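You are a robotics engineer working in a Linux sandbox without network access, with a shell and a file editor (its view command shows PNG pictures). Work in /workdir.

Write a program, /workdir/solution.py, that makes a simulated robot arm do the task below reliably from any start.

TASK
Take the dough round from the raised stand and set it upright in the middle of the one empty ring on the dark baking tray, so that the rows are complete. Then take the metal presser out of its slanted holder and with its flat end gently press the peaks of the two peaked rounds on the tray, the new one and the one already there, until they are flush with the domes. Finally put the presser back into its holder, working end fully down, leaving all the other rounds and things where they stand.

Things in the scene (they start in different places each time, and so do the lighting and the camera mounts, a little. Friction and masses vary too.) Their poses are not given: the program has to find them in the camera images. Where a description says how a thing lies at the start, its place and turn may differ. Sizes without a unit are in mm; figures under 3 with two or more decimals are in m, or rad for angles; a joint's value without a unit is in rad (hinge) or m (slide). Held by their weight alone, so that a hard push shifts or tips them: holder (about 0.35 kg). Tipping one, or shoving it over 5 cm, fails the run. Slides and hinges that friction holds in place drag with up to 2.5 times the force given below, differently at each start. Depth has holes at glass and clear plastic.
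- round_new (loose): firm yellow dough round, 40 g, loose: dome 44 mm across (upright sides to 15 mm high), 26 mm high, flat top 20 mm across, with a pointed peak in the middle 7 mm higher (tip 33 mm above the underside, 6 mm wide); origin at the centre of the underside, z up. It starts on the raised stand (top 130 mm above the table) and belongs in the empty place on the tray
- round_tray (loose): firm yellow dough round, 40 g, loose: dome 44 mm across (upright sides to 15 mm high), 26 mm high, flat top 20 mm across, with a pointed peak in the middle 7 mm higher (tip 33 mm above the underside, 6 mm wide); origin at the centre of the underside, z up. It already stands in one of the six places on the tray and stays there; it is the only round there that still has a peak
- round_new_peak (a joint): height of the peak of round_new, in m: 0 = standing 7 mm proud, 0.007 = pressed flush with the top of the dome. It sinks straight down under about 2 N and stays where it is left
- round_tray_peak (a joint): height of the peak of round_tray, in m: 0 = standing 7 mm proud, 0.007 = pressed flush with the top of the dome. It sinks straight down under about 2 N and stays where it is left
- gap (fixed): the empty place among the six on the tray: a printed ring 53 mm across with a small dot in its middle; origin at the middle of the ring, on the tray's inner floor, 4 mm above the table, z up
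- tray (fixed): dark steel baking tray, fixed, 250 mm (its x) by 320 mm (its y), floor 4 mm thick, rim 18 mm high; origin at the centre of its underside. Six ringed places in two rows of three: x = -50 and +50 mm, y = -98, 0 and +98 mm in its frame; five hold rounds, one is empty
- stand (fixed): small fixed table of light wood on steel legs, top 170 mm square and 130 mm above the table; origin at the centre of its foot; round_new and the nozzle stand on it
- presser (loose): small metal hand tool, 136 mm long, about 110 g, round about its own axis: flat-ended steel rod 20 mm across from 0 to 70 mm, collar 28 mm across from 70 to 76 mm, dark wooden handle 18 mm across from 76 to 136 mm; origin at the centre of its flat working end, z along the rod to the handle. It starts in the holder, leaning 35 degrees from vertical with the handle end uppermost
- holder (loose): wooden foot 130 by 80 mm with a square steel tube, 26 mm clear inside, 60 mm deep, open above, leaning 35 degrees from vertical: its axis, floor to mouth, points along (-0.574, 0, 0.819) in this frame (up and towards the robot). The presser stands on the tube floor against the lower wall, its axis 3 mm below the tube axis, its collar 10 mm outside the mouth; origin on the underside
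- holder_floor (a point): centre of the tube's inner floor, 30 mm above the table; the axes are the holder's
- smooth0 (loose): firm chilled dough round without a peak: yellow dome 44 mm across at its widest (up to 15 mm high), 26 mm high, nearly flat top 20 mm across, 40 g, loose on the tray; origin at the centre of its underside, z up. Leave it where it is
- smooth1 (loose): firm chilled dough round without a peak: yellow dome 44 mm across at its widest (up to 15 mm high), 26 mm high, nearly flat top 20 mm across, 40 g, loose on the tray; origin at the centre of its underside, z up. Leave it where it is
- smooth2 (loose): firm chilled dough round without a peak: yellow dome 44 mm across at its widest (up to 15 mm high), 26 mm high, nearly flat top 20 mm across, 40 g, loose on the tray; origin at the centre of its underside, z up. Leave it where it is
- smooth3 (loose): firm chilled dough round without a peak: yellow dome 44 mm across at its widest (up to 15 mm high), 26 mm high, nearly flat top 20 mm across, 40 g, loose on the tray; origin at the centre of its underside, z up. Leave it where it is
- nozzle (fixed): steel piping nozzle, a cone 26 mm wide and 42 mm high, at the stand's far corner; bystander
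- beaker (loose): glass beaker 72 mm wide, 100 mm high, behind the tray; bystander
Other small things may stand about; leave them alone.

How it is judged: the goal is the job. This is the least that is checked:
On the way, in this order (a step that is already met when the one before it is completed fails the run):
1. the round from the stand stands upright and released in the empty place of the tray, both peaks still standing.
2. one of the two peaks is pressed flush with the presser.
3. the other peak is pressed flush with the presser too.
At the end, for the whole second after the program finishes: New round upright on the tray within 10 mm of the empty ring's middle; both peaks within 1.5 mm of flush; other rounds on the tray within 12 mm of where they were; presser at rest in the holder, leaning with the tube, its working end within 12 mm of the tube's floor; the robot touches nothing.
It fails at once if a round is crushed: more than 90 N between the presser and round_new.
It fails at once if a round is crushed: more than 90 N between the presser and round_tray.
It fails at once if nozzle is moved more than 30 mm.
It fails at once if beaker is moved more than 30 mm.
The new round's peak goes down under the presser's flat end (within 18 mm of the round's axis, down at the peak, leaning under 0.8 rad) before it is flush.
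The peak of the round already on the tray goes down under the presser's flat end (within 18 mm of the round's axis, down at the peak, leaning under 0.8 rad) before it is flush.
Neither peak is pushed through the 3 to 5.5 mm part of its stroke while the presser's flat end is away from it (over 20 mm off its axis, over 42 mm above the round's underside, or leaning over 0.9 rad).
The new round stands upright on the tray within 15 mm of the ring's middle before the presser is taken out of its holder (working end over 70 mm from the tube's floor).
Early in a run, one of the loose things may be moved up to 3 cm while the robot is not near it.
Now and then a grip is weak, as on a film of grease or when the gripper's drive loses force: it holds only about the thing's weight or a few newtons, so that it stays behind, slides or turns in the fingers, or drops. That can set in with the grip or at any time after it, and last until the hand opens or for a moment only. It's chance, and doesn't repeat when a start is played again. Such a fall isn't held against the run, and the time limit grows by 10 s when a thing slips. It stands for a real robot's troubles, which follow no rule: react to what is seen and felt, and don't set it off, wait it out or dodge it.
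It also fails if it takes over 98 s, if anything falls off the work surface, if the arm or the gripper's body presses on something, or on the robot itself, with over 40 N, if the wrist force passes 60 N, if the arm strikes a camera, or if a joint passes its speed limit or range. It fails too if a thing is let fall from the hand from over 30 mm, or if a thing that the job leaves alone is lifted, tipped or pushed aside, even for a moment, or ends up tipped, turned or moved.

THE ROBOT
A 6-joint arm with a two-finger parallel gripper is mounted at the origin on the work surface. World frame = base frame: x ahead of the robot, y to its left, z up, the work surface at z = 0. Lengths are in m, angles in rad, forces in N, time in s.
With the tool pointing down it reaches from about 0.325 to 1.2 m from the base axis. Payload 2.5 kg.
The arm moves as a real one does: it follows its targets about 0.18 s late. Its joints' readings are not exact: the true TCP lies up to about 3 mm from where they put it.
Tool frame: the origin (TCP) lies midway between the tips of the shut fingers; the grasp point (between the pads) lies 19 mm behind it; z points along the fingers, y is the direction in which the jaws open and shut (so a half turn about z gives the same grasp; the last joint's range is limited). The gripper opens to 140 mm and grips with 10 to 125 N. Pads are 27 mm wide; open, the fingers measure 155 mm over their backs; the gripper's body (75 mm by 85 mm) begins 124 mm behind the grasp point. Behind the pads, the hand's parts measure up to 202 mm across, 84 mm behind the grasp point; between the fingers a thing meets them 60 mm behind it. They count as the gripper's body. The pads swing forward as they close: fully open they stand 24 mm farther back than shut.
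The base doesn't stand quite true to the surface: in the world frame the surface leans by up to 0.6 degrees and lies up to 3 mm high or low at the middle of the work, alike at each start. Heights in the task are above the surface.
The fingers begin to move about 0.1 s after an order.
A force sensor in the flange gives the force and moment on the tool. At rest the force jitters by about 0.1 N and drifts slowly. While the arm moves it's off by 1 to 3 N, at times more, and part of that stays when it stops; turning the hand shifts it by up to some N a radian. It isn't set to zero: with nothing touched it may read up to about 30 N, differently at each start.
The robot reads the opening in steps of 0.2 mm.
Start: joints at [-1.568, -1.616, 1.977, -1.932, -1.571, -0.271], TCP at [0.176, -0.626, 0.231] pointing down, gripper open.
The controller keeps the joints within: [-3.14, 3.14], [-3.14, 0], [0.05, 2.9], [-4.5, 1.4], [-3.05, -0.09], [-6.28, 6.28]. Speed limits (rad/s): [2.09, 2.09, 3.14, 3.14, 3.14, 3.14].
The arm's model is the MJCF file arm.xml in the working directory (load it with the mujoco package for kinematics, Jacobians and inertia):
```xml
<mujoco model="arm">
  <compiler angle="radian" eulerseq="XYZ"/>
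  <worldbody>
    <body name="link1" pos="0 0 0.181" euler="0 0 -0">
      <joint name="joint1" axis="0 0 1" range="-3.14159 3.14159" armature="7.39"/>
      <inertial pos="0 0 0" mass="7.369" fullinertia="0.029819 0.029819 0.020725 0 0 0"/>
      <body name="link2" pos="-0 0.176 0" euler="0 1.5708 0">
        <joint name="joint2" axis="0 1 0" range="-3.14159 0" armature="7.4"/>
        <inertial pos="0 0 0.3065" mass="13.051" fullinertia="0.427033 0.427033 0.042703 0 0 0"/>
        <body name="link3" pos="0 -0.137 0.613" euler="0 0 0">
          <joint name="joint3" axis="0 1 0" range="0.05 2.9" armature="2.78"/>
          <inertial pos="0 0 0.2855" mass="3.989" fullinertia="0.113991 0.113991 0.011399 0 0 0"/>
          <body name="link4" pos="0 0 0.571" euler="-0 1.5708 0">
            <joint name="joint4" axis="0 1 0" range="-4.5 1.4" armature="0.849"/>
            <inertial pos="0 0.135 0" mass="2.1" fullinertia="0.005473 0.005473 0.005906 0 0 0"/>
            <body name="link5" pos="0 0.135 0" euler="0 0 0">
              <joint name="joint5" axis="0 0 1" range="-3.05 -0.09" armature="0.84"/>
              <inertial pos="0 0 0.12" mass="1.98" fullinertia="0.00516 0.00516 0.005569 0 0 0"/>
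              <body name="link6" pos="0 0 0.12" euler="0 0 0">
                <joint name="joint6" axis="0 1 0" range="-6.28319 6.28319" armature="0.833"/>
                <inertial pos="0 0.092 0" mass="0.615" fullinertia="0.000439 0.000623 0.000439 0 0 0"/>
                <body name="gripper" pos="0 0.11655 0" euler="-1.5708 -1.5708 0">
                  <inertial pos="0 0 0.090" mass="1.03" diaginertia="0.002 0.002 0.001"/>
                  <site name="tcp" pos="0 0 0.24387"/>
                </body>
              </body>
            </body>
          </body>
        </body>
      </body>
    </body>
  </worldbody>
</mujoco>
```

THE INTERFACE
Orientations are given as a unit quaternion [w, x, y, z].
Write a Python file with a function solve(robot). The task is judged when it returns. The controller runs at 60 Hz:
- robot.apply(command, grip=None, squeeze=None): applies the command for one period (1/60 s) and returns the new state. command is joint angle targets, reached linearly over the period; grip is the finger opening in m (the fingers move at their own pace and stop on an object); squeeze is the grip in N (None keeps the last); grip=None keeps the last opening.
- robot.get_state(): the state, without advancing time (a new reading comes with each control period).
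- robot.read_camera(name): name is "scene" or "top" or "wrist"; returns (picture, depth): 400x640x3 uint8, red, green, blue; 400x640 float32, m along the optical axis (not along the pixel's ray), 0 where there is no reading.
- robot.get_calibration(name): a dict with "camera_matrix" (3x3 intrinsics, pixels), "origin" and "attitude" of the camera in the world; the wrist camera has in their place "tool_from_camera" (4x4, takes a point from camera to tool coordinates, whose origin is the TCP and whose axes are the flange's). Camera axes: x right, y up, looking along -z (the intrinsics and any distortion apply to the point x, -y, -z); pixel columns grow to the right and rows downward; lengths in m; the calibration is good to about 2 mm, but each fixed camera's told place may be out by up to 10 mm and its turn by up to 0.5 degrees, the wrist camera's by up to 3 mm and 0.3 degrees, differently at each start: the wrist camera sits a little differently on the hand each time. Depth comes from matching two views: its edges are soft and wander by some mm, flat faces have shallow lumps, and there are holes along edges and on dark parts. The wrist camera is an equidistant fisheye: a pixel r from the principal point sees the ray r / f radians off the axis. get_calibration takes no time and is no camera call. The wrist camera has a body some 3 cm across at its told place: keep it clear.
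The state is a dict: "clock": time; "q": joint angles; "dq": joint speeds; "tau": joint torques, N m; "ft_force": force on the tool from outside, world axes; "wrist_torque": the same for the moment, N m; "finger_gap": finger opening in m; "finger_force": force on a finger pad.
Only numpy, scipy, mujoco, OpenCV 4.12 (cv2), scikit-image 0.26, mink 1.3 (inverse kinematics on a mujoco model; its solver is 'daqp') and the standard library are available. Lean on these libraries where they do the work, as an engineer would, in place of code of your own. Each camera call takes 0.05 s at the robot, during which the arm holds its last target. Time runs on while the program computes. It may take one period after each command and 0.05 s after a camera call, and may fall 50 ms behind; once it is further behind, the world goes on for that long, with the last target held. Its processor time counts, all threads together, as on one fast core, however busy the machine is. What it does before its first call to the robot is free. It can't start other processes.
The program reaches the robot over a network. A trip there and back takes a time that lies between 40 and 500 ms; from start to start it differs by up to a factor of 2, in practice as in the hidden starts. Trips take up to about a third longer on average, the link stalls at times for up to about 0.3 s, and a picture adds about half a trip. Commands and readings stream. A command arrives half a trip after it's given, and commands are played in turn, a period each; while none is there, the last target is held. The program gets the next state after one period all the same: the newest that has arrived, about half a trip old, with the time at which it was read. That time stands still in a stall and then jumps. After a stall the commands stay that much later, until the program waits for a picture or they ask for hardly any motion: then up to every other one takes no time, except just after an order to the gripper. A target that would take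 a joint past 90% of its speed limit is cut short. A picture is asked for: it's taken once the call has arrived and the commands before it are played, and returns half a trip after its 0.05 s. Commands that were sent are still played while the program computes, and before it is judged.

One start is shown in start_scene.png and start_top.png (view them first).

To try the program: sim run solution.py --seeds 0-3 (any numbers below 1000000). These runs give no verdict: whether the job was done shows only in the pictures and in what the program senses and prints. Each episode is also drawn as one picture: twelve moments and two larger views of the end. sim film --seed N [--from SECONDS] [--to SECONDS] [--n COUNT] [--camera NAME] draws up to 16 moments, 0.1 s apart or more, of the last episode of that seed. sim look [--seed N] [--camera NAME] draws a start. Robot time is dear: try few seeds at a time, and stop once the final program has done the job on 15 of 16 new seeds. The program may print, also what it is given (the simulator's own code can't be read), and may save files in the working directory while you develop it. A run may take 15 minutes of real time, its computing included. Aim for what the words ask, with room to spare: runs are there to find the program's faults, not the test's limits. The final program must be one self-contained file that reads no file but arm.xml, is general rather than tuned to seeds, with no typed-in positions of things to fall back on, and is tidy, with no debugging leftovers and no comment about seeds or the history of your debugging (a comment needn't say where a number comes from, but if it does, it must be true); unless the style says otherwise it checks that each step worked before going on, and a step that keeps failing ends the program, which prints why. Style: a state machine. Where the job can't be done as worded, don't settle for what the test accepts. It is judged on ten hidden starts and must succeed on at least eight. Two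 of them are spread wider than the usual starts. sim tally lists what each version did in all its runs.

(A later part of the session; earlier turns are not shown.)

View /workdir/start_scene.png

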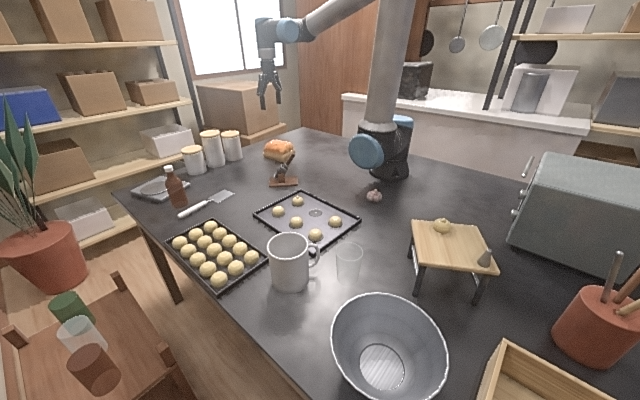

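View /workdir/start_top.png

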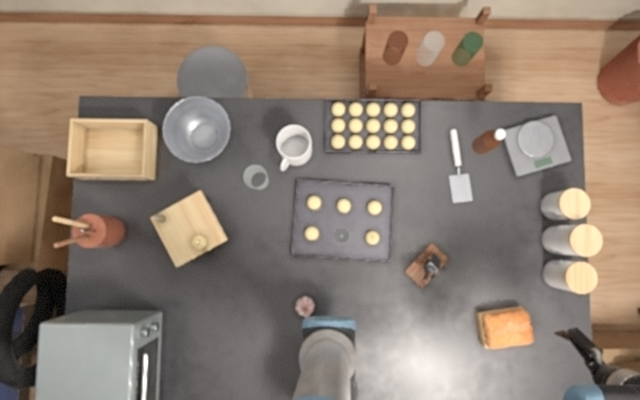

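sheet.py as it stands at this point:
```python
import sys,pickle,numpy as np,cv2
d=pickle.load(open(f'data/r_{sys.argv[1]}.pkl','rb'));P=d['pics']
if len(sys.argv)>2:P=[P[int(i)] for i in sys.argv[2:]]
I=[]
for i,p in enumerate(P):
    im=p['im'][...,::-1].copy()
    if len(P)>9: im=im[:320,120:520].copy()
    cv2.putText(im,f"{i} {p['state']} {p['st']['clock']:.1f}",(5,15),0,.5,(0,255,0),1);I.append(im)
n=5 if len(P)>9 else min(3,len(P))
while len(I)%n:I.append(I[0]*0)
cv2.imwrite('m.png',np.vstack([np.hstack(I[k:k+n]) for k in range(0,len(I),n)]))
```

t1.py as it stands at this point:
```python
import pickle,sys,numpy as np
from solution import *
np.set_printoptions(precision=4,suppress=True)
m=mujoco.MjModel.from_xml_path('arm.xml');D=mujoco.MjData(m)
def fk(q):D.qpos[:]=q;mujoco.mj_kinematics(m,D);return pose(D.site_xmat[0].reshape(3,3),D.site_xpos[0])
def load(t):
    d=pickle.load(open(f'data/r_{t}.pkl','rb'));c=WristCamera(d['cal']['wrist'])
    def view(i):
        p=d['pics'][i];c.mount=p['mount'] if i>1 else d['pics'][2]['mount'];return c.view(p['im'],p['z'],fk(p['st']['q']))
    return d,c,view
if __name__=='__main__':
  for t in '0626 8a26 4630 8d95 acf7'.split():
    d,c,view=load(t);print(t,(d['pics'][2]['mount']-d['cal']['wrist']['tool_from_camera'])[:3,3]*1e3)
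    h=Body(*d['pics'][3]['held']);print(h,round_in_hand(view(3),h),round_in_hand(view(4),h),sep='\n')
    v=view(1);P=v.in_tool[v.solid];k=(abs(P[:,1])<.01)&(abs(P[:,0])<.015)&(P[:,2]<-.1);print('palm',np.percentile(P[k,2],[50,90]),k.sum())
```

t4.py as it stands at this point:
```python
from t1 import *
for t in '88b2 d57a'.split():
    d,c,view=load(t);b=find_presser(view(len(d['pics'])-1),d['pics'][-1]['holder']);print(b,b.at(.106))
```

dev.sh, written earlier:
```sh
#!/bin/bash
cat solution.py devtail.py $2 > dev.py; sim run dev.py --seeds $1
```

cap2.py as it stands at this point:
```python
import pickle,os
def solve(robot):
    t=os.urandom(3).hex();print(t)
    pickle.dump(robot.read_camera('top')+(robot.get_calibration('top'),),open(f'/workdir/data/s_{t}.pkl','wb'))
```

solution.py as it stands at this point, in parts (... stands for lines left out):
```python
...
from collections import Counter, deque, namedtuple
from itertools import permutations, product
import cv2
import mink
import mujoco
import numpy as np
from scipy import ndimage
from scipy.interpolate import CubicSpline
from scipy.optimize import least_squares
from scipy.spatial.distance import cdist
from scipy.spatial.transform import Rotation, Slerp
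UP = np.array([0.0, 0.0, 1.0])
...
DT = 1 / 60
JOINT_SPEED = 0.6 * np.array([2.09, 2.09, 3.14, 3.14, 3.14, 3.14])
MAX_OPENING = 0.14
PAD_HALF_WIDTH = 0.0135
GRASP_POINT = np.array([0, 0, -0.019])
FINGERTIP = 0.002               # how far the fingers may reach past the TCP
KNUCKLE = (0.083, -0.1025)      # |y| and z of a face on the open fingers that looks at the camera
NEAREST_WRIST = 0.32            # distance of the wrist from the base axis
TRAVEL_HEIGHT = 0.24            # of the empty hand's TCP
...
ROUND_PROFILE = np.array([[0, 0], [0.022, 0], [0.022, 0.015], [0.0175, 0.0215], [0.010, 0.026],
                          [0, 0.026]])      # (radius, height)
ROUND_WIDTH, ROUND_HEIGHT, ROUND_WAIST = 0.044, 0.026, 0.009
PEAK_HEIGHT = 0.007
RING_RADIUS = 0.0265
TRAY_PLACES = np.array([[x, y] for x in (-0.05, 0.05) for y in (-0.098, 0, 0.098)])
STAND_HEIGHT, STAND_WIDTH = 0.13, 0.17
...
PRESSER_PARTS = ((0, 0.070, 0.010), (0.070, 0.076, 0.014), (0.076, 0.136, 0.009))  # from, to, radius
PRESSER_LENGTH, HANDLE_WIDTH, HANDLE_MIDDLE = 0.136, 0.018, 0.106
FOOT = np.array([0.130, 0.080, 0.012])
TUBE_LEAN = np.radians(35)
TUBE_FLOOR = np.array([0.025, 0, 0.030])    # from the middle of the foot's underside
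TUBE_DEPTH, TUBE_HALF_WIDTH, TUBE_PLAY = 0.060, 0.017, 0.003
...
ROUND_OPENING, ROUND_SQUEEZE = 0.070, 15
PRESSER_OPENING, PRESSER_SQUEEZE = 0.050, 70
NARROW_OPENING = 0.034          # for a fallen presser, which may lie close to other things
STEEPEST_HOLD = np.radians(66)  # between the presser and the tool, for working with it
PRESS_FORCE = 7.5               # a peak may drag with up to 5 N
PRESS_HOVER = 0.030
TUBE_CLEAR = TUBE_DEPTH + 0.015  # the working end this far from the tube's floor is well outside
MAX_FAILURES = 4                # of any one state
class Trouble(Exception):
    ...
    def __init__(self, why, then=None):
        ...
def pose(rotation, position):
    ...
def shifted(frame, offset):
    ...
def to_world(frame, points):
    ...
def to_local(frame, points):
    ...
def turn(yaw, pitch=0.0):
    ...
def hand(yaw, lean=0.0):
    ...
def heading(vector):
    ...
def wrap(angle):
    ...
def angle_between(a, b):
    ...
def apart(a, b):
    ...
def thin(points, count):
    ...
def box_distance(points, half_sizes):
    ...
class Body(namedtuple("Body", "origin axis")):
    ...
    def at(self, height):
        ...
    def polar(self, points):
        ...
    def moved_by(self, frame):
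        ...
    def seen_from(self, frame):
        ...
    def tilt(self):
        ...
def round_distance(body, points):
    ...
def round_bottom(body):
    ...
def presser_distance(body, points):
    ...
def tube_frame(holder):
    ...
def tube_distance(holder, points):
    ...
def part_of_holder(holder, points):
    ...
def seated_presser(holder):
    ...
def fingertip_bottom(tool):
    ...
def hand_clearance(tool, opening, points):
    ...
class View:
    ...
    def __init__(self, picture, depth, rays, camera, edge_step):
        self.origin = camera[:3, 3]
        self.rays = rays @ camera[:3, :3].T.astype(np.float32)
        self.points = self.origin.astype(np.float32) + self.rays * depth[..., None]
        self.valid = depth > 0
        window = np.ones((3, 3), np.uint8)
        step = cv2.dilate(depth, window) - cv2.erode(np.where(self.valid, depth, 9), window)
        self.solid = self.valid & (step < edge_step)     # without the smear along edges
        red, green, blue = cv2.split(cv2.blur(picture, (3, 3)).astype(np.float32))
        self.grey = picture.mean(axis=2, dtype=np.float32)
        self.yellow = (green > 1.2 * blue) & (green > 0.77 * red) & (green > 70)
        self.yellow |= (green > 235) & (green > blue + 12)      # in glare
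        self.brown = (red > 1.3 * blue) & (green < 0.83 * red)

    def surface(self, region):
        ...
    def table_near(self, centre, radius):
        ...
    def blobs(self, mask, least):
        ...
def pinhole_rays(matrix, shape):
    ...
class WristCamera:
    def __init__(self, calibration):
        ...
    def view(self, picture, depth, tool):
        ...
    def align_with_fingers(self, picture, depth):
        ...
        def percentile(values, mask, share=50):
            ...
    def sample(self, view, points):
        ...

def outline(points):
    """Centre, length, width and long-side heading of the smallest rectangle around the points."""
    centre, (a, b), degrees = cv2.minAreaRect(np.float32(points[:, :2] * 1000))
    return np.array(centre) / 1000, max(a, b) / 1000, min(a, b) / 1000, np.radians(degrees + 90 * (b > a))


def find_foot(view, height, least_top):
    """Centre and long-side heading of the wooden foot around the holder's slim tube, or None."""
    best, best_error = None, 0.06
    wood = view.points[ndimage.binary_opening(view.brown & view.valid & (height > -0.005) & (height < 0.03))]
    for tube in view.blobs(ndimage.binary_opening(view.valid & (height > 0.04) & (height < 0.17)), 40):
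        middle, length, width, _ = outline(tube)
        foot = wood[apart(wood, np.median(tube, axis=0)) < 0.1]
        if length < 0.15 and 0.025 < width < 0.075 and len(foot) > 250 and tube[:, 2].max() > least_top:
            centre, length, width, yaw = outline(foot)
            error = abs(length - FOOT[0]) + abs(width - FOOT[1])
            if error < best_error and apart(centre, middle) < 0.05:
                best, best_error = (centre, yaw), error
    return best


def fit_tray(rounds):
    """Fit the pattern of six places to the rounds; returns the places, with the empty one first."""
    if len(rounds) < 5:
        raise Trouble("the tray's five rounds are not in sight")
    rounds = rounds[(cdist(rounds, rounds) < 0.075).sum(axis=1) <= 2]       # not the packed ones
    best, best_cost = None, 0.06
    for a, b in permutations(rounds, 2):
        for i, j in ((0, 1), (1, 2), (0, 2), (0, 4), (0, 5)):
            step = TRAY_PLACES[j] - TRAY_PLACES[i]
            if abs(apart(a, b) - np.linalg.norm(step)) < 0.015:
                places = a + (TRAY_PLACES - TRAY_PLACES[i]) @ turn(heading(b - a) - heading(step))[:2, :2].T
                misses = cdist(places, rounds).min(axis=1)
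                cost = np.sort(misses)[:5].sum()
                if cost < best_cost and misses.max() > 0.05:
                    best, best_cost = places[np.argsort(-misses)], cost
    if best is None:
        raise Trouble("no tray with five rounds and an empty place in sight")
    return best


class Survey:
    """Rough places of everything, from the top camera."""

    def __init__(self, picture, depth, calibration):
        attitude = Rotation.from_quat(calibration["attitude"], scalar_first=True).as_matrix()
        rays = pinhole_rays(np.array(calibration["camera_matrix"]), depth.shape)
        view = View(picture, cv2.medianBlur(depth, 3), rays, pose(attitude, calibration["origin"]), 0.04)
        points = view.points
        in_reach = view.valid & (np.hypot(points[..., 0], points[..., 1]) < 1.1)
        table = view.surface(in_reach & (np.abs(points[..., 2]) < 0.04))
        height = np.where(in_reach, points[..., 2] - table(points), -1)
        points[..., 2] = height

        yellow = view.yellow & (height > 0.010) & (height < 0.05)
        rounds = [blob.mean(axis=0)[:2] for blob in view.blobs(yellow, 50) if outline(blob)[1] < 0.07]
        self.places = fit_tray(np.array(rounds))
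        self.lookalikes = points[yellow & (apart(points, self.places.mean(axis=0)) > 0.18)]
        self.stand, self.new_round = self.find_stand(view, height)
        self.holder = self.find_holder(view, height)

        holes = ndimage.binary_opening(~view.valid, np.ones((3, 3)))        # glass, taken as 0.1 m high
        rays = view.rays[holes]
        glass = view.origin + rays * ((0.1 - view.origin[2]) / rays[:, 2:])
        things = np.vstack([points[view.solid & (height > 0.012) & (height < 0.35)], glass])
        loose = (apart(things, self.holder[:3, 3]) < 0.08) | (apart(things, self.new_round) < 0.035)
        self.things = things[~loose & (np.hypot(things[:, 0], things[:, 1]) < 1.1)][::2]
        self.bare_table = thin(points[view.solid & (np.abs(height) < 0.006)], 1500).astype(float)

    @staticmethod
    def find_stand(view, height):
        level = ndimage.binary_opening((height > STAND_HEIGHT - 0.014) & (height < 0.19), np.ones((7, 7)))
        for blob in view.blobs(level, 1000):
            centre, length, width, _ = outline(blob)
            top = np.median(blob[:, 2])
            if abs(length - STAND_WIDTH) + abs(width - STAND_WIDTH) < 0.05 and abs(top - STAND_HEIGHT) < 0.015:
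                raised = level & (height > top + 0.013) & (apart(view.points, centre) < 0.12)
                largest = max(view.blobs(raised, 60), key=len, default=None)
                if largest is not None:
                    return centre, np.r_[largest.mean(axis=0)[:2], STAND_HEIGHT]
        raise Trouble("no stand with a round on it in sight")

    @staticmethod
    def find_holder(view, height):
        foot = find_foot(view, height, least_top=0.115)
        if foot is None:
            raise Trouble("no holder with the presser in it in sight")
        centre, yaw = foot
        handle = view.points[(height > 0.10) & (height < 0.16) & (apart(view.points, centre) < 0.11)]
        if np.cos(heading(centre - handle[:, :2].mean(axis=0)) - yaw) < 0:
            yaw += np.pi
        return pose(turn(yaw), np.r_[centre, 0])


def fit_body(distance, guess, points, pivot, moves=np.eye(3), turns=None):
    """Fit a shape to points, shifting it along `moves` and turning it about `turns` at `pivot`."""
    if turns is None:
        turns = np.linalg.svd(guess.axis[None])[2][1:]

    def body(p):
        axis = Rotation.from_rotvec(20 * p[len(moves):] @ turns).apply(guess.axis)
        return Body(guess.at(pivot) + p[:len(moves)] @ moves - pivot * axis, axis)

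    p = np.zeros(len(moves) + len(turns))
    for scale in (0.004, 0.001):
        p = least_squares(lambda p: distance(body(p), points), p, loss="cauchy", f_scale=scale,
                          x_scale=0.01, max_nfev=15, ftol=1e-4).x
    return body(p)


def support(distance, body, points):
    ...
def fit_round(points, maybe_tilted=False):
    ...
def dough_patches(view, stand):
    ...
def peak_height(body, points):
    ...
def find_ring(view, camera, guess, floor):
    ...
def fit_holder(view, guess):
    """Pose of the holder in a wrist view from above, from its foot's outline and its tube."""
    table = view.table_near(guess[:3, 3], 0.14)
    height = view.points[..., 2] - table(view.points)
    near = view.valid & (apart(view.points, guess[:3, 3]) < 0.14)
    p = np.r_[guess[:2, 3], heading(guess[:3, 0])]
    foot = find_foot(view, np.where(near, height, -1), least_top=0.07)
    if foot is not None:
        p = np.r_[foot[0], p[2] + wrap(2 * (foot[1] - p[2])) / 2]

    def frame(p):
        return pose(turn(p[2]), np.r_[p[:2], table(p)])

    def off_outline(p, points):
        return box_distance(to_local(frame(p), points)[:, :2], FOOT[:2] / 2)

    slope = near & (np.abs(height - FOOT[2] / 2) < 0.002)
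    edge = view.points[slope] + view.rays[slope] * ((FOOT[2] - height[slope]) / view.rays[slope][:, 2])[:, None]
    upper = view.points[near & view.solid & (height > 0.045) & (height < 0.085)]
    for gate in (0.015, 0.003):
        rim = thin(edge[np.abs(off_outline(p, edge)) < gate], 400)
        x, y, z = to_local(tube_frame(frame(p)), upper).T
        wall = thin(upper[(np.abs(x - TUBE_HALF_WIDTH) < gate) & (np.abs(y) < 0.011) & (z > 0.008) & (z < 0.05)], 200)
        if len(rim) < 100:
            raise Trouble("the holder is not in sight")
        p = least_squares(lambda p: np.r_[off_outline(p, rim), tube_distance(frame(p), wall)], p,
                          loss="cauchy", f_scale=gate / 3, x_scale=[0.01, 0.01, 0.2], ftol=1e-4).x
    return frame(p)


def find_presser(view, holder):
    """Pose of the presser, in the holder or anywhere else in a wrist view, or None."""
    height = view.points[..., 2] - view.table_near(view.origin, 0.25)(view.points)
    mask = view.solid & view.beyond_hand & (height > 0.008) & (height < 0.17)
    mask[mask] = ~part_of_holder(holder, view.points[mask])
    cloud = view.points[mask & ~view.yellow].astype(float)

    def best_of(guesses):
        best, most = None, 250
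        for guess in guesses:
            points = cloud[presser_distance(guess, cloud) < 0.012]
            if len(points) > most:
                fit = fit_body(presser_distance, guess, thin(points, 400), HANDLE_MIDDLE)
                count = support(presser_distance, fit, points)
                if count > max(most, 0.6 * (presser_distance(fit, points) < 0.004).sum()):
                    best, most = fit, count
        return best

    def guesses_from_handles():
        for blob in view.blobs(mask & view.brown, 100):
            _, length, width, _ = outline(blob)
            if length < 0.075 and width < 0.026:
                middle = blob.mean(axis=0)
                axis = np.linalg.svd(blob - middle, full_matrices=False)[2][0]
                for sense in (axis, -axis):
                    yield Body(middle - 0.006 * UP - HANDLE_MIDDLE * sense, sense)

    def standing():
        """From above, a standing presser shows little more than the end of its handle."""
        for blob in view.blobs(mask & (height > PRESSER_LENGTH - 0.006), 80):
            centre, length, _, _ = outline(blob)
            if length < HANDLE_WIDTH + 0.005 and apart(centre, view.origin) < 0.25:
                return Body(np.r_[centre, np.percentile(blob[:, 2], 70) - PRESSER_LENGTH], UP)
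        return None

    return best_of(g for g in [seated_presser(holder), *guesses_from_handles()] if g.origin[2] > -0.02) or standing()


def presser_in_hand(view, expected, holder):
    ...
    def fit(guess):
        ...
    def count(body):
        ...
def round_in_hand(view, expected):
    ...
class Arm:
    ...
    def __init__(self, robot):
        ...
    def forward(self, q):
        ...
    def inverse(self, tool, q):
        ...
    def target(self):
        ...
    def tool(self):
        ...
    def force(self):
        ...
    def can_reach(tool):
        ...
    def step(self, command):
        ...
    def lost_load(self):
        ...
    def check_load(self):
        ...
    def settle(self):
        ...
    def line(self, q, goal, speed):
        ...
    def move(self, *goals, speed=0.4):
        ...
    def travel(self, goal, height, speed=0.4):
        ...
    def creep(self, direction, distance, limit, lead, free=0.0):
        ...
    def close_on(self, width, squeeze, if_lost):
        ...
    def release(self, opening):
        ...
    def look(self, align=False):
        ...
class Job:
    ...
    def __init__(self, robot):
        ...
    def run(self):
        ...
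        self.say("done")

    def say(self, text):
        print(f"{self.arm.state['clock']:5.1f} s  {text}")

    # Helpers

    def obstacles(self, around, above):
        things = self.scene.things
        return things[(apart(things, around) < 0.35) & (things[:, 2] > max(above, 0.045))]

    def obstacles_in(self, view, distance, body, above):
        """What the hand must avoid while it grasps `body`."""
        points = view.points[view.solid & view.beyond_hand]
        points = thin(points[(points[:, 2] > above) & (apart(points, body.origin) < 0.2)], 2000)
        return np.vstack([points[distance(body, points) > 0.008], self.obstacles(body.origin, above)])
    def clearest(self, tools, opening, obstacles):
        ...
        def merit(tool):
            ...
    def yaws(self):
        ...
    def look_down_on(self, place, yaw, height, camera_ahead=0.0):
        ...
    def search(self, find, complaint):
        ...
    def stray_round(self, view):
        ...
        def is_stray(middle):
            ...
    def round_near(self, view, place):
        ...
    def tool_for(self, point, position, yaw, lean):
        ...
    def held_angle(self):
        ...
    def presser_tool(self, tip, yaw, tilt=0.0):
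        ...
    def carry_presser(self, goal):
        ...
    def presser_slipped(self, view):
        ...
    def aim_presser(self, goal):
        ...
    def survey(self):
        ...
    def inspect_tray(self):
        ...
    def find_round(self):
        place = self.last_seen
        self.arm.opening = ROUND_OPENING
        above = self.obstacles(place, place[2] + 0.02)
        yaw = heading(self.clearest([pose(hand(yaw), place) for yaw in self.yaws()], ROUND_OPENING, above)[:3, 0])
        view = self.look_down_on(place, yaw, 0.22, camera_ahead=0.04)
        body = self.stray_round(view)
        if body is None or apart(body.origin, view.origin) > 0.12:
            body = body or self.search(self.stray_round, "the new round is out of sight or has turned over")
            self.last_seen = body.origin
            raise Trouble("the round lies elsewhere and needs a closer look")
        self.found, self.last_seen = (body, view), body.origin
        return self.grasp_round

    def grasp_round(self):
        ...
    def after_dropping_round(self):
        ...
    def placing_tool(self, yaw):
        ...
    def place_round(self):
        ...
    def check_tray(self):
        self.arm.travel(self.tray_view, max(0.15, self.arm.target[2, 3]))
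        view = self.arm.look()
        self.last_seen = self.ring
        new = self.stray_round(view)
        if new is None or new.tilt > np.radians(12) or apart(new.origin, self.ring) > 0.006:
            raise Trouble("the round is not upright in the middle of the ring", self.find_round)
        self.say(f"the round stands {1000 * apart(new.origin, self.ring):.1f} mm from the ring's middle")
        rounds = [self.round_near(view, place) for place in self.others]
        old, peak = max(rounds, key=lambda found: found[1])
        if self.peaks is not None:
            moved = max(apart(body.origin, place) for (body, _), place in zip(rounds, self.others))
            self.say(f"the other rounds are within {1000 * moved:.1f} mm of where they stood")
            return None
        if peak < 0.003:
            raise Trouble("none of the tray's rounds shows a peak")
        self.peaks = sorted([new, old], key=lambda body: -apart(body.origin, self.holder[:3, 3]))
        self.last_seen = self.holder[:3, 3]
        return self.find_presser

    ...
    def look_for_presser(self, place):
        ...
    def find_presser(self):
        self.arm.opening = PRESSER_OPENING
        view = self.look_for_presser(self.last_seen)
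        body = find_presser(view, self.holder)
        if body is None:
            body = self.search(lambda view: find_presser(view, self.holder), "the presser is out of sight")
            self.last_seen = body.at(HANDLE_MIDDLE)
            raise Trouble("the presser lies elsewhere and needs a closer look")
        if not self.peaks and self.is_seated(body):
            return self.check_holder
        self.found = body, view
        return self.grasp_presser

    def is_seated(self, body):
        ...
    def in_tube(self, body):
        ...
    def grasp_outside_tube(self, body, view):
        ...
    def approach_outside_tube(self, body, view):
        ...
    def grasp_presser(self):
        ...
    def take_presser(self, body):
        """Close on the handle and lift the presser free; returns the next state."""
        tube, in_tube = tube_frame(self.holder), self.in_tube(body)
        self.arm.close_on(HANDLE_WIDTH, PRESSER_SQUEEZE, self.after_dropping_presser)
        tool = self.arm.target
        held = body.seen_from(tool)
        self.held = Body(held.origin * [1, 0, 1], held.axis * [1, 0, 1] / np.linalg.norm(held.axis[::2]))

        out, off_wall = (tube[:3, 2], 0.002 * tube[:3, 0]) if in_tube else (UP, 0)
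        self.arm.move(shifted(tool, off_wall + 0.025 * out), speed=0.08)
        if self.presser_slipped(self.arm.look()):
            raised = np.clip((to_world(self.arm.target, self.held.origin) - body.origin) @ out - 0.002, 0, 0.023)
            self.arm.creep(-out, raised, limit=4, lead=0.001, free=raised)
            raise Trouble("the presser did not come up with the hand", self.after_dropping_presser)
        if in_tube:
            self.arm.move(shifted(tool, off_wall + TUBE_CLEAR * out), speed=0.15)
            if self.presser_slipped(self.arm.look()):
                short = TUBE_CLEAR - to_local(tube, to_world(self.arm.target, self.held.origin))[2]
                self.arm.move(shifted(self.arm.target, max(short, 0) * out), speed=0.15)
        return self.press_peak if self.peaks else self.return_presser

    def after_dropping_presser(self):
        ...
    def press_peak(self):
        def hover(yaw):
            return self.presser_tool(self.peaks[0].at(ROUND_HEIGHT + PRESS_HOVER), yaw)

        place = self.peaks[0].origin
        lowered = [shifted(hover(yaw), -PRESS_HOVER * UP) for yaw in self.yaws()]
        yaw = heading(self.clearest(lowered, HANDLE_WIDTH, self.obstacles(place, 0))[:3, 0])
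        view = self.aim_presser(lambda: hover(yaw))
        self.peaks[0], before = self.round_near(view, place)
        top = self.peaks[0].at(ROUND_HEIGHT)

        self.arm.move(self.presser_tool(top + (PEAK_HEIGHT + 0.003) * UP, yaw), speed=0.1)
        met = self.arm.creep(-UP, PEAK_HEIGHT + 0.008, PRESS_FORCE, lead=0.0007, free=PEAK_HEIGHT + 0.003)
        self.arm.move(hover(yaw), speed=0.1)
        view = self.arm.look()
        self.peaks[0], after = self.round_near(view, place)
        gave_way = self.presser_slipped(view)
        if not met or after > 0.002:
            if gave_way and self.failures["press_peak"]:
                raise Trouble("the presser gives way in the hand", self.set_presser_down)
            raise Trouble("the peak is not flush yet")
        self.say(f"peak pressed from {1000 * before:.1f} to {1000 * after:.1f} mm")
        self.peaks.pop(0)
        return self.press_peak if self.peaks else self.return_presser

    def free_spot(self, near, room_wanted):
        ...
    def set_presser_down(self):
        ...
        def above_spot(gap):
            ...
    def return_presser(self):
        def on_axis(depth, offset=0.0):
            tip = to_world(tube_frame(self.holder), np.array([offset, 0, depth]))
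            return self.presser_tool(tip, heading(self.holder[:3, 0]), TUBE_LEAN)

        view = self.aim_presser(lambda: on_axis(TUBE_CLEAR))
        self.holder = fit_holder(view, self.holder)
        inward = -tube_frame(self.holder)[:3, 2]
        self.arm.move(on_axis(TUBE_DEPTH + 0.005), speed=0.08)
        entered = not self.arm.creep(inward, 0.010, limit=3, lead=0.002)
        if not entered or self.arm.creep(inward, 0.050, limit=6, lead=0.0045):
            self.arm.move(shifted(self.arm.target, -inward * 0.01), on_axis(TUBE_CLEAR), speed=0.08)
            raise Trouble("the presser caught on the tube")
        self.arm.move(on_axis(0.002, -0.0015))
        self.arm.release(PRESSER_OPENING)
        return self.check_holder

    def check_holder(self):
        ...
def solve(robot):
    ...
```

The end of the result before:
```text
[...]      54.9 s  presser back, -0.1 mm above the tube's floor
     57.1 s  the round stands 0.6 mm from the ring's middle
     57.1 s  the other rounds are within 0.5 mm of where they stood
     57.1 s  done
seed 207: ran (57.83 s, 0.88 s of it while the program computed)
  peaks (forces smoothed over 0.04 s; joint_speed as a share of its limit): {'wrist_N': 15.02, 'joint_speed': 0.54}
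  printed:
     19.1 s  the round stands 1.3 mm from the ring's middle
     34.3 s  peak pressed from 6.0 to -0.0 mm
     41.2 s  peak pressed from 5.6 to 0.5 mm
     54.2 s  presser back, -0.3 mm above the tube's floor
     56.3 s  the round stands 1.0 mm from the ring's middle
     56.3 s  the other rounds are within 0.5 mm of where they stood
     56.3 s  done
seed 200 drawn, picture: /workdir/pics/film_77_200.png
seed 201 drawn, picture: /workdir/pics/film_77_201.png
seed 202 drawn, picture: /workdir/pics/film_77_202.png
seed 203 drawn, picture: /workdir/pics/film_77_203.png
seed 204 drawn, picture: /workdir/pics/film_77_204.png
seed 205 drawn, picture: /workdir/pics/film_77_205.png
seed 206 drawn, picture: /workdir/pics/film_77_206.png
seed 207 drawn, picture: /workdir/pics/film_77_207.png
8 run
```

```bash
cd /workdir; cat > hook_H.py <<'E'
_gr=Job.grasp_round
def _g(self):
    body,view=self.found; ground=round_bottom(body)
    ob=self.obstacles_in(view,round_distance,body,ground+.007); n=len(self.obstacles(body.origin,ground+.007))
    k=np.where(apart(ob,body.origin)<.05)[0]; print(body,len(ob),n,k,ob[k]-body.origin)
    return None
Job.grasp_round=_g
E
./dev.sh 206 hook_H.py | tee out.txt;  python sheet.py $(grep -oP 'tag \K\w+' out.txt)
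```

View /workdir/m.png

```text
seed 206: ran (7.88 s, 0.25 s of it while the program computed)
  peaks (forces smoothed over 0.04 s; joint_speed as a share of its limit): {'wrist_N': 2.78, 'joint_speed': 0.53}
  printed:
    tag adaf
    Body(origin=array([0.5718, 0.3212, 0.1281]), axis=array([0., 0., 1.])) 211 28 [] []
      6.5 s  done
    survey@0.0 inspect_tray@0.0 find_round@4.0 grasp_round@6.5
    held
    creep
seed 206 drawn, picture: /workdir/pics/film_78_206.png
1 run
```

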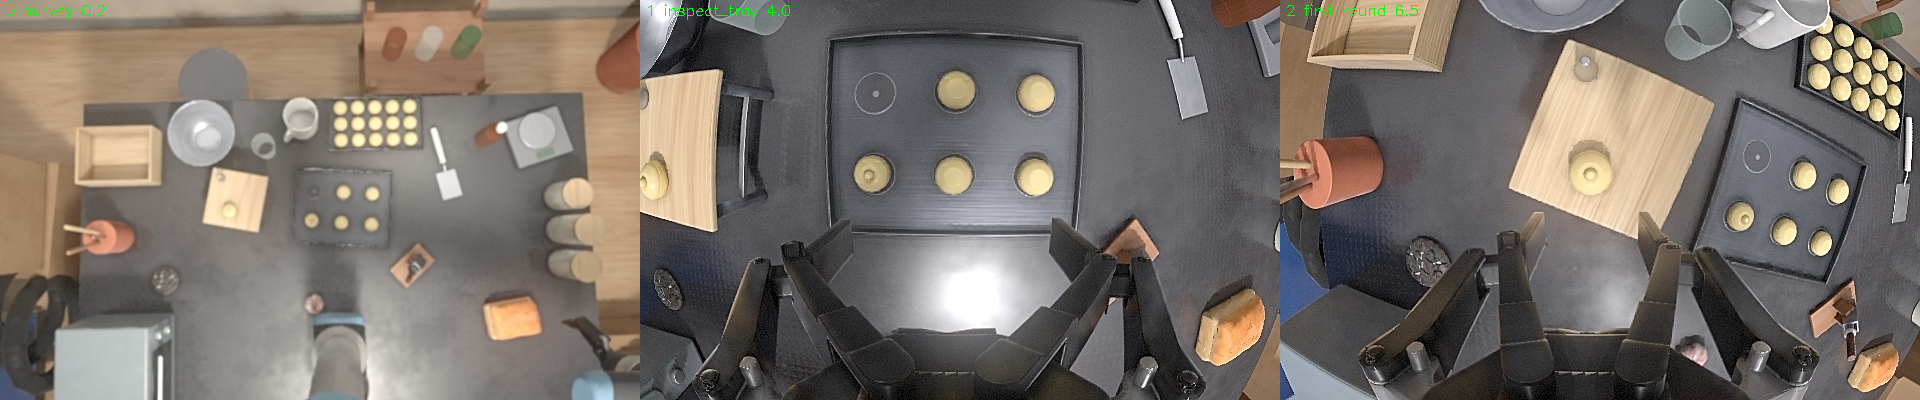

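```bash
cd /workdir; cat > t9.py <<'E'
from t1 import *
import glob
for f in glob.glob('data/r_*'):
    d,c,view=load(f[7:11]);s=Survey(d['pics'][0]['im'],d['pics'][0]['z'],d['cal']['top']);v=view(2)
    b=[fit_round(p) for p in dough_patches(v,s.stand) if p[:,2].mean()>.1 and apart(p.mean(0),s.stand)<.13][0]
    P=v.points[v.solid&v.beyond_hand];P=P[(P[:,2]>b.origin[2]+.007)&(apart(P,b.origin)<.055)];P=P[round_distance(b,P)>.008]
    T=s.things[(apart(s.things,s.new_round)<.055)];print(f[7:11],round(b.origin[2],4),'wrist strays',len(P),P[:2]-b.origin,'top pts above',(T[:,2]>b.origin[2]+.007).sum(),'max',round(float(T[:,2].max()),3))
E
python t9.py
```

```text
88b2 0.1294 wrist strays 0 [] top pts above 0 max 0.133
4f03 0.1292 wrist strays 0 [] top pts above 0 max 0.134
a8ab 0.1293 wrist strays 0 [] top pts above 0 max 0.135
4630 0.1286 wrist strays 0 [] top pts above 1 max 0.136
8923 0.1268 wrist strays 0 [] top pts above 2 max 0.134
0714 0.1295 wrist strays 0 [] top pts above 0 max 0.133
4a58 0.1266 wrist strays 0 [] top pts above 5 max 0.134
6781 0.1279 wrist strays 0 [] top pts above 6 max 0.136
8d95 0.1272 wrist strays 0 [] top pts above 0 max 0.133
6635 0.128 wrist strays 0 [] top pts above 0 max 0.133
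b001 0.1293 wrist strays 0 [] top pts above 0 max 0.135
6c59 0.1266 wrist strays 0 [] top pts above 5 max 0.134
66b9 0.1279 wrist strays 0 [] top pts above 6 max 0.136
0626 0.1307 wrist strays 0 [] top pts above 0 max 0.136
7ef0 0.1279 wrist strays 0 [] top pts above 7 max 0.136
427f 0.1292 wrist strays 0 [] top pts above 0 max 0.135
d57a 0.1293 wrist strays 0 [] top pts above 0 max 0.135
acf7 0.1258 wrist strays 0 [] top pts above 3 max 0.133
adaf 0.1281 wrist strays 0 [] top pts above 0 max 0.134
2aa3 0.1279 wrist strays 0 [] top pts above 6 max 0.136
6e89 0.1293 wrist strays 0 [] top pts above 0 max 0.135
8a26 0.129 wrist strays 0 [] top pts above 0 max 0.133
8fc7 0.1293 wrist strays 0 [] top pts above 0 max 0.135
4346 0.1286 wrist strays 0 [] top pts above 0 max 0.133
7d04 0.1286 wrist strays 0 [] top pts above 3 max 0.136
```

```bash
cd /workdir; python - <<'E'
s=open('solution.py').read()
def rep(a,b):
    global s
    assert s.count(a)==1,a
    s=s.replace(a,b)
rep('''    def obstacles(self, around, above):
        things = self.scene.things
        return things[(apart(things, around) < 0.35) & (things[:, 2] > max(above, 0.045))]''','''    def obstacles(self, around, above):
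        """Tall things that the top camera saw, with a margin for its noisy heights."""
        things = self.scene.things
        return things[(apart(things, around) < 0.35) & (things[:, 2] > max(above + 0.018, 0.045))]''')
rep("self.obstacles(place, place[2] + 0.02)","self.obstacles(place, place[2])")
open('solution.py','w').write(s)
E
sim run solution.py --seeds 300-307 | grep -v drawn
```

```text
seed 300: ran (61.27 s, 1.06 s of it while the program computed)
  peaks (forces smoothed over 0.04 s; joint_speed as a share of its limit): {'wrist_N': 14.44, 'joint_speed': 0.55}
  printed:
     18.0 s  the round stands 0.9 mm from the ring's middle
     34.7 s  peak pressed from 6.3 to 0.5 mm
     42.7 s  peak pressed from 6.5 to -0.2 mm
     57.6 s  presser back, -0.4 mm above the tube's floor
     59.7 s  the round stands 0.7 mm from the ring's middle
     59.7 s  the other rounds are within 0.6 mm of where they stood
     59.7 s  done
seed 301: ran (60.41 s, 1.21 s of it while the program computed)
  peaks (forces smoothed over 0.04 s; joint_speed as a share of its limit): {'wrist_N': 14.19, 'joint_speed': 0.57}
  printed:
     19.3 s  the round stands 0.5 mm from the ring's middle
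     35.8 s  peak pressed from 5.6 to 0.2 mm
     42.8 s  peak pressed from 6.8 to 0.5 mm
     56.5 s  presser back, 0.3 mm above the tube's floor
     58.9 s  the round stands 1.1 mm from the ring's middle
     58.9 s  the other rounds are within 0.7 mm of where they stood
     58.9 s  done
seed 302: ran (66.84 s, 1.09 s of it while the program computed)
  peaks (forces smoothed over 0.04 s; joint_speed as a share of its limit): {'wrist_N': 15.76, 'joint_speed': 0.57}
  printed:
     20.7 s  the round stands 0.5 mm from the ring's middle
     39.2 s  peak pressed from 6.1 to 0.7 mm
     47.6 s  peak pressed from 6.7 to 0.4 mm
     62.7 s  presser back, -0.4 mm above the tube's floor
     65.3 s  the round stands 1.0 mm from the ring's middle
     65.3 s  the other rounds are within 0.8 mm of where they stood
     65.3 s  done
seed 303: ran (57.78 s, 1.02 s of it while the program computed)
  peaks (forces smoothed over 0.04 s; joint_speed as a share of its limit): {'wrist_N': 15.83, 'joint_speed': 0.55}
  printed:
     18.2 s  the round stands 0.3 mm from the ring's middle
     33.7 s  peak pressed from 6.7 to -0.0 mm
     40.6 s  peak pressed from 6.4 to -0.1 mm
     54.1 s  presser back, 0.1 mm above the tube's floor
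     56.2 s  the round stands 0.3 mm from the ring's middle
     56.2 s  the other rounds are within 0.5 mm of where they stood
     56.2 s  done
seed 304: ran (56.95 s, 1.02 s of it while the program computed)
  peaks (forces smoothed over 0.04 s; joint_speed as a share of its limit): {'wrist_N': 13.54, 'joint_speed': 0.53}
  printed:
     18.1 s  the round stands 0.8 mm from the ring's middle
     33.5 s  peak pressed from 6.0 to 0.0 mm
     40.4 s  peak pressed from 6.4 to 0.2 mm
     53.2 s  presser back, -0.3 mm above the tube's floor
     55.4 s  the round stands 0.4 mm from the ring's middle
     55.4 s  the other rounds are within 0.6 mm of where they stood
     55.4 s  done
seed 305: ran (61.12 s, 0.82 s of it while the program computed)
  peaks (forces smoothed over 0.04 s; joint_speed as a share of its limit): {'wrist_N': 16.05, 'joint_speed': 0.54}
  printed:
     19.4 s  the round stands 0.4 mm from the ring's middle
     35.9 s  peak pressed from 6.7 to 0.2 mm
     43.4 s  peak pressed from 5.5 to 0.2 mm
     57.2 s  presser back, -0.2 mm above the tube's floor
     59.6 s  the round stands 0.5 mm from the ring's middle
     59.6 s  the other rounds are within 0.7 mm of where they stood
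     59.6 s  done
seed 306: ran (65.59 s, 0.78 s of it while the program computed)
  peaks (forces smoothed over 0.04 s; joint_speed as a share of its limit): {'wrist_N': 17.42, 'joint_speed': 0.57}
  printed:
     22.3 s  the round stands 1.5 mm from the ring's middle
     39.1 s  peak pressed from 6.7 to 0.3 mm
     47.2 s  peak pressed from 6.2 to 0.1 mm
     61.7 s  presser back, -0.3 mm above the tube's floor
     64.1 s  the round stands 0.9 mm from the ring's middle
     64.1 s  the other rounds are within 0.6 mm of where they stood
     64.1 s  done
seed 307: ran (2.8 s, 0.15 s of it while the program computed)
  peaks (forces smoothed over 0.04 s; joint_speed as a share of its limit): {'wrist_N': 0.04, 'joint_speed': 0.0}
  printed:
      0.0 s  survey: no holder with the presser in it in sight
      0.0 s  survey: no holder with the presser in it in sight
      0.0 s  survey: no holder with the presser in it in sight
      0.0 s  survey: no holder with the presser in it in sight
      0.0 s  giving up: survey failed 4 times
8 run
```

```bash
cd /workdir; sim run cap2.py --seeds 307 | tee out.txt; cat > t10.py <<'E'
from t1 import *
import re,solution
t=re.findall(r'\n\s+(\w{6})\n',open('out.txt').read())[0];im,z,c=pickle.load(open(f'data/s_{t}.pkl','rb'))
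def ff(view,height,least_top):
    w=ndimage.binary_opening(view.brown & view.valid & (height > -0.005) & (height < 0.03));wood=view.points[w]
    T=ndimage.binary_opening(view.valid & (height > 0.04) & (height < 0.17))
    for tube in view.blobs(T,40):
        foot=wood[apart(wood,np.median(tube,0))<.1]
        if tube[:,1].mean()<-.15 and tube[:,1].mean()>-.5:print(outline(tube),tube[:,2].max(),len(foot),outline(foot) if len(foot) else 0)
    h=cv2.applyColorMap(np.clip((height+.01)/.16*255,0,255).astype('u1'),cv2.COLORMAP_TURBO)
    m=np.dstack([w,T,view.brown]).astype('u1')*255
    cv2.imwrite('m.png',np.hstack([cv2.resize(a[170:310,360:500],None,fx=4,fy=4,interpolation=0) for a in(im[...,::-1],h,m)]))
solution.find_foot=ff
try:Survey(im,z,c)
except Trouble:pass
E
python t10.py
```

View /workdir/m.png

```text
seed 307: ran (1.67 s)
  peaks (forces smoothed over 0.04 s; joint_speed as a share of its limit): {'wrist_N': 0.03, 'joint_speed': 0.0}
  printed:
    104194
1 run
(array([ 0.8189, -0.5141]), 0.09660206604003906, 0.026911186218261718, np.float64(2.0955568065502015)) 0.16935616731643677 0 0
(array([ 0.4702, -0.4169]), 0.0971375961303711, 0.04905011367797851, np.float64(2.368391035615608)) 0.13867686688899994 283 (array([ 0.4691, -0.4058]), 0.08306149291992188, 0.06307097625732422, np.float64(2.2916776151514395))
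(array([ 0.223 , -0.3345]), 0.05541393280029297, 0.053408004760742187, np.float64(2.321918208803453)) 0.071316659450531 0 0
```

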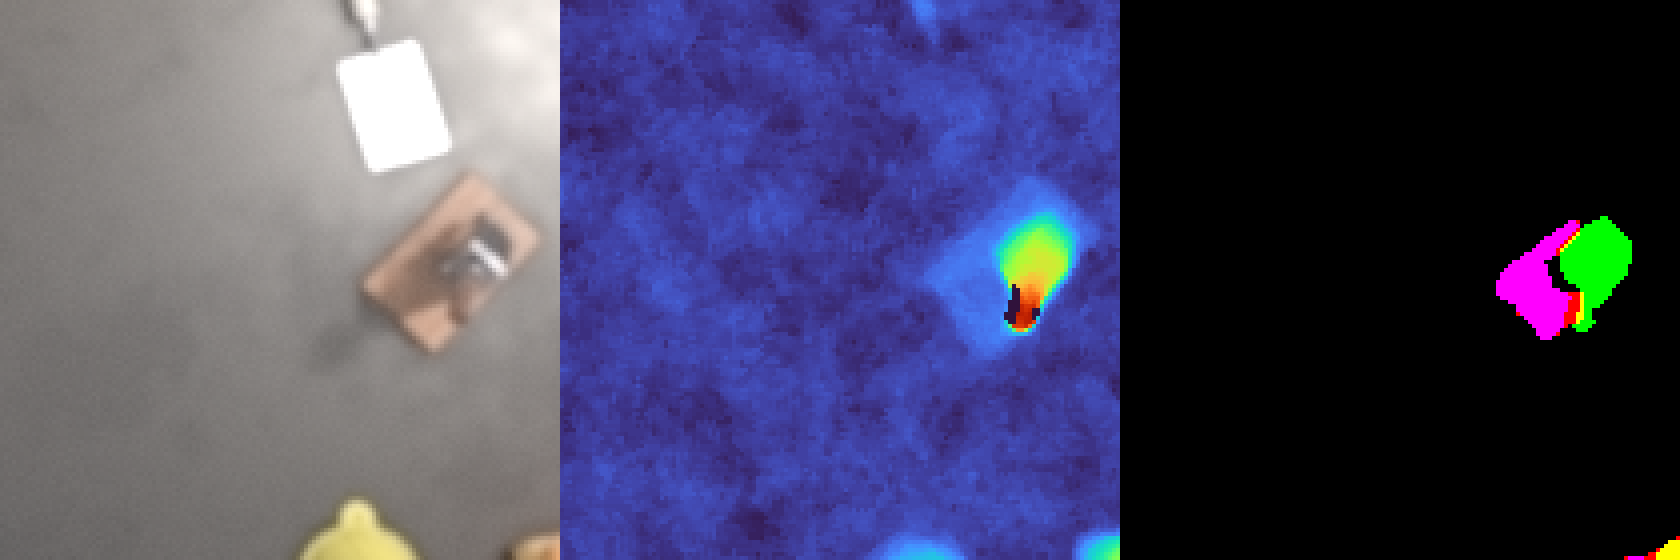

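```bash
cd /workdir; cp solution.py prev.py; python - <<'E'
s=open('solution.py').read()
def rep(a,b):
    global s
    assert s.count(a)==1,a
    s=s.replace(a,b)
rep("(green < 0.83 * red)\n","(green < 0.83 * red)\n        self.brown |= (red - green > 22) & (red - green > green - blue) & (green > blue)     # in glare\n")
a=s.index("def find_foot(");b=s.index("def fit_tray(")
s=s[:a]+s[b:]
a=s.index("    @staticmethod\n    def find_holder(");b=s.index("def fit_body(")
s=s[:a]+'''    @staticmethod
    def find_holder(view, height):
        """The tube and the presser make one slim, leaning shape that stands on wood."""
        wood = view.points[view.brown & (height > -0.005) & (height < 0.03)]
        best, most = None, 100
        for shape in view.blobs(ndimage.binary_opening((height > 0.04) & (height < 0.17)), 100):
            _, length, width, _ = outline(shape)
            tube, handle = shape[shape[:, 2] < 0.085], shape[shape[:, 2] > 0.11]
            if length < 0.15 and 0.025 < width < 0.075 and len(tube) > 50 and len(handle) > 5:
                middle = np.median(tube, axis=0)
                count = (apart(wood, middle) < 0.08).sum()
                if count > most and apart(middle, handle.mean(axis=0)) > 0.025:
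                    best, most = pose(turn(heading(middle - handle.mean(axis=0))), middle * [1, 1, 0]), count
        if best is None:
            raise Trouble("no holder with the presser in it in sight")
        return best


'''+s[b:]
rep('''    foot = find_foot(view, np.where(near, height, -1), least_top=0.07)
    if foot is not None:
        p = np.r_[foot[0], p[2] + wrap(2 * (foot[1] - p[2])) / 2]
''','''    wood = ndimage.binary_opening(near & view.brown & (np.abs(height - FOOT[2]) < 0.004))
    if wood.sum() > 500:
        centre, length, width, yaw = outline(view.points[wood])
        if abs(length - FOOT[0]) + abs(width - FOOT[1]) < 0.03:
            p = np.r_[centre, p[2] + wrap(2 * (yaw - p[2])) / 2]
''')
rep("for gate in (0.015, 0.003):","for gate in (0.03, 0.012, 0.003):")
rep('''print(f"{self.arm.state['clock']:5.1f} s''','''print(f"{self.robot.get_state()['clock']:5.1f} s''')
open('solution.py','w').write(s)
E
cat > t11.py <<'E'
from t1 import *
import prev,glob,solution,inspect
src=inspect.getsource(Survey.find_holder).replace("@staticmethod\n","").replace("if count > most","E.append(int(count))\n                if count > most")
import textwrap;E=[];solution.E=E;exec(textwrap.dedent('    '+src.lstrip()),solution.__dict__);Survey.find_holder=staticmethod(solution.find_holder)
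for f in glob.glob('data/s_*'):
    a=pickle.load(open(f,'rb'));E.clear();H=Survey(*a).holder
    try:P=prev.Survey(*a).holder;print(sorted(E),(to_local(P,H[:3,3])[:2]*1e3).round(),round(np.degrees(wrap(heading(H[:,0])-heading(P[:,0])))),end=' | ')
    except prev.Trouble:print(sorted(E),'new only',H[:2,3],heading(H[:,0]),end=' | ')
print();rng=np.random.default_rng(0)
for f in glob.glob('data/r_*'):
    d,c,view=load(f[7:11])
    for i,p in enumerate(d['pics']):
        if p['state'] in('find_presser','check_holder','return_presser'):
            v=view(i)
            if apart(v.origin,p['holder'][:3,3])>.12:continue
            H0=prev.fit_holder(v,p['holder']);o=[]
            for colour in(1,0):
                if not colour:v.brown[:]=False
                a=rng.uniform(0,6.3);G=H0@pose(turn(rng.choice([-.3,.3])),[.035*np.cos(a),.035*np.sin(a),0])
                try:H=fit_holder(v,G);o.append(f"{apart(H[:3,3],H0[:3,3])*1e3:.1f}")
                except Trouble:o.append('T')
            print(p['state'][0],'/'.join(o),end=' ')
E
python t11.py; python t4.py
```

```text
[797] [7. 1.] -4 | [616] [4. 4.] 4 | [714] [ 0. 11.] 15 | [0, 724] [5. 6.] 11 | [0, 0, 690] [8. 4.] 3 | [659] [7. 6.] 3 | [0, 691] [ 11. -19.] -16 | [755] [1. 5.] 13 | [0, 756] [7. 6.] 4 | [708] [3. 7.] 13 | [759] [7. 0.] -4 | [810] [5. 0.] -2 | [0, 632] [3. 6.] 17 | [715] [7. 7.] 9 | [766] [ 5. -1.] 5 | [0, 650] [8. 2.] 11 | [605] [5. 1.] 5 | [715] [4. 3.] 2 | [0, 712] [5. 4.] -1 | [741] [ 8. -0.] 8 | [712] [6. 3.] 1 | [683] [6. 9.] 8 | [703] [6. 6.] 0 | [616] [11. -3.] 4 | [616] [ 8. -6.] 17 | [625] [6. 1.] 10 | [0, 686] [7. 1.] 6 | [666] [ 4. 10.] 13 | [0, 566] new only [ 0.488  -0.4232] -0.6369472529069244 | [0, 657] [8. 2.] 2 | [611] [ 9. -1.] -2 | [673] [6. 1.] 3 | [718] [2. 7.] 5 | [665] [6. 7.] 4 | [0, 0, 778] [3. 1.] 1 | [0, 767] [2. 5.] 6 | [0, 653] [7. 9.] 7 | [610] [ 4. -9.] 17 | [0, 678] [8. 7.] 9 | [705] [3. 3.] 5 | [0, 775] [1. 5.] 6 | 
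f 0.0/42.5 f 0.1/T r 0.0/0.0 c 0.0/0.0 f 0.0/0.0 r 0.0/36.6 r 0.0/26.1 c 0.0/0.0 f 0.0/24.4 r 0.0/0.0 c 0.0/45.4 f 0.0/0.0 r 0.0/15.8 c 0.0/0.0 f 0.0/0.0 r 0.0/0.0 c 0.0/0.0 f 0.0/24.0 r 0.0/0.0 c 0.0/28.3 f 0.0/0.0 f 0.0/0.1 r 0.0/0.0 c 0.0/30.1 f 0.0/0.0 f 0.0/25.8 f 0.0/0.0 f 0.0/0.0 r 0.0/0.1 c 0.1/0.0 f 0.0/0.0 f 0.0/12.5 f 0.0/0.0 f 0.0/0.0 f 0.0/0.0 f 0.0/24.8 r 0.0/0.0 c 0.0/24.8 f 0.0/20.4 r 0.0/24.4 c 0.1/19.5 f 0.0/61.8 r 0.0/45.5 c 0.0/0.0 f 0.0/0.0 r 0.0/0.0 c 0.1/0.0 f 0.0/0.0 f 0.0/0.1 f 0.0/0.0 r 0.0/23.0 c 0.0/0.0 f 0.0/0.0 r 0.0/49.8 c 0.0/0.0 f 0.0/0.0 r 0.0/0.0 c 0.1/0.0 f 0.0/0.0 r 0.0/0.0 c 0.0/0.0 f 0.0/0.0 r 0.0/0.0 c 0.0/0.0 f 0.1/18.2 r 0.0/0.0 c 0.0/T f 0.0/0.0 r 0.0/13.1 c 0.0/0.0 Body(origin=array([0.4859, 0.0088, 0.0096]), axis=array([-0.933 ,  0.3169,  0.1704])) [0.387  0.0424 0.0276]
Body(origin=array([ 0.4507, -0.2066,  0.0056]), axis=array([-0.9963, -0.0476,  0.0713])) [ 0.3451 -0.2117  0.0131]
```

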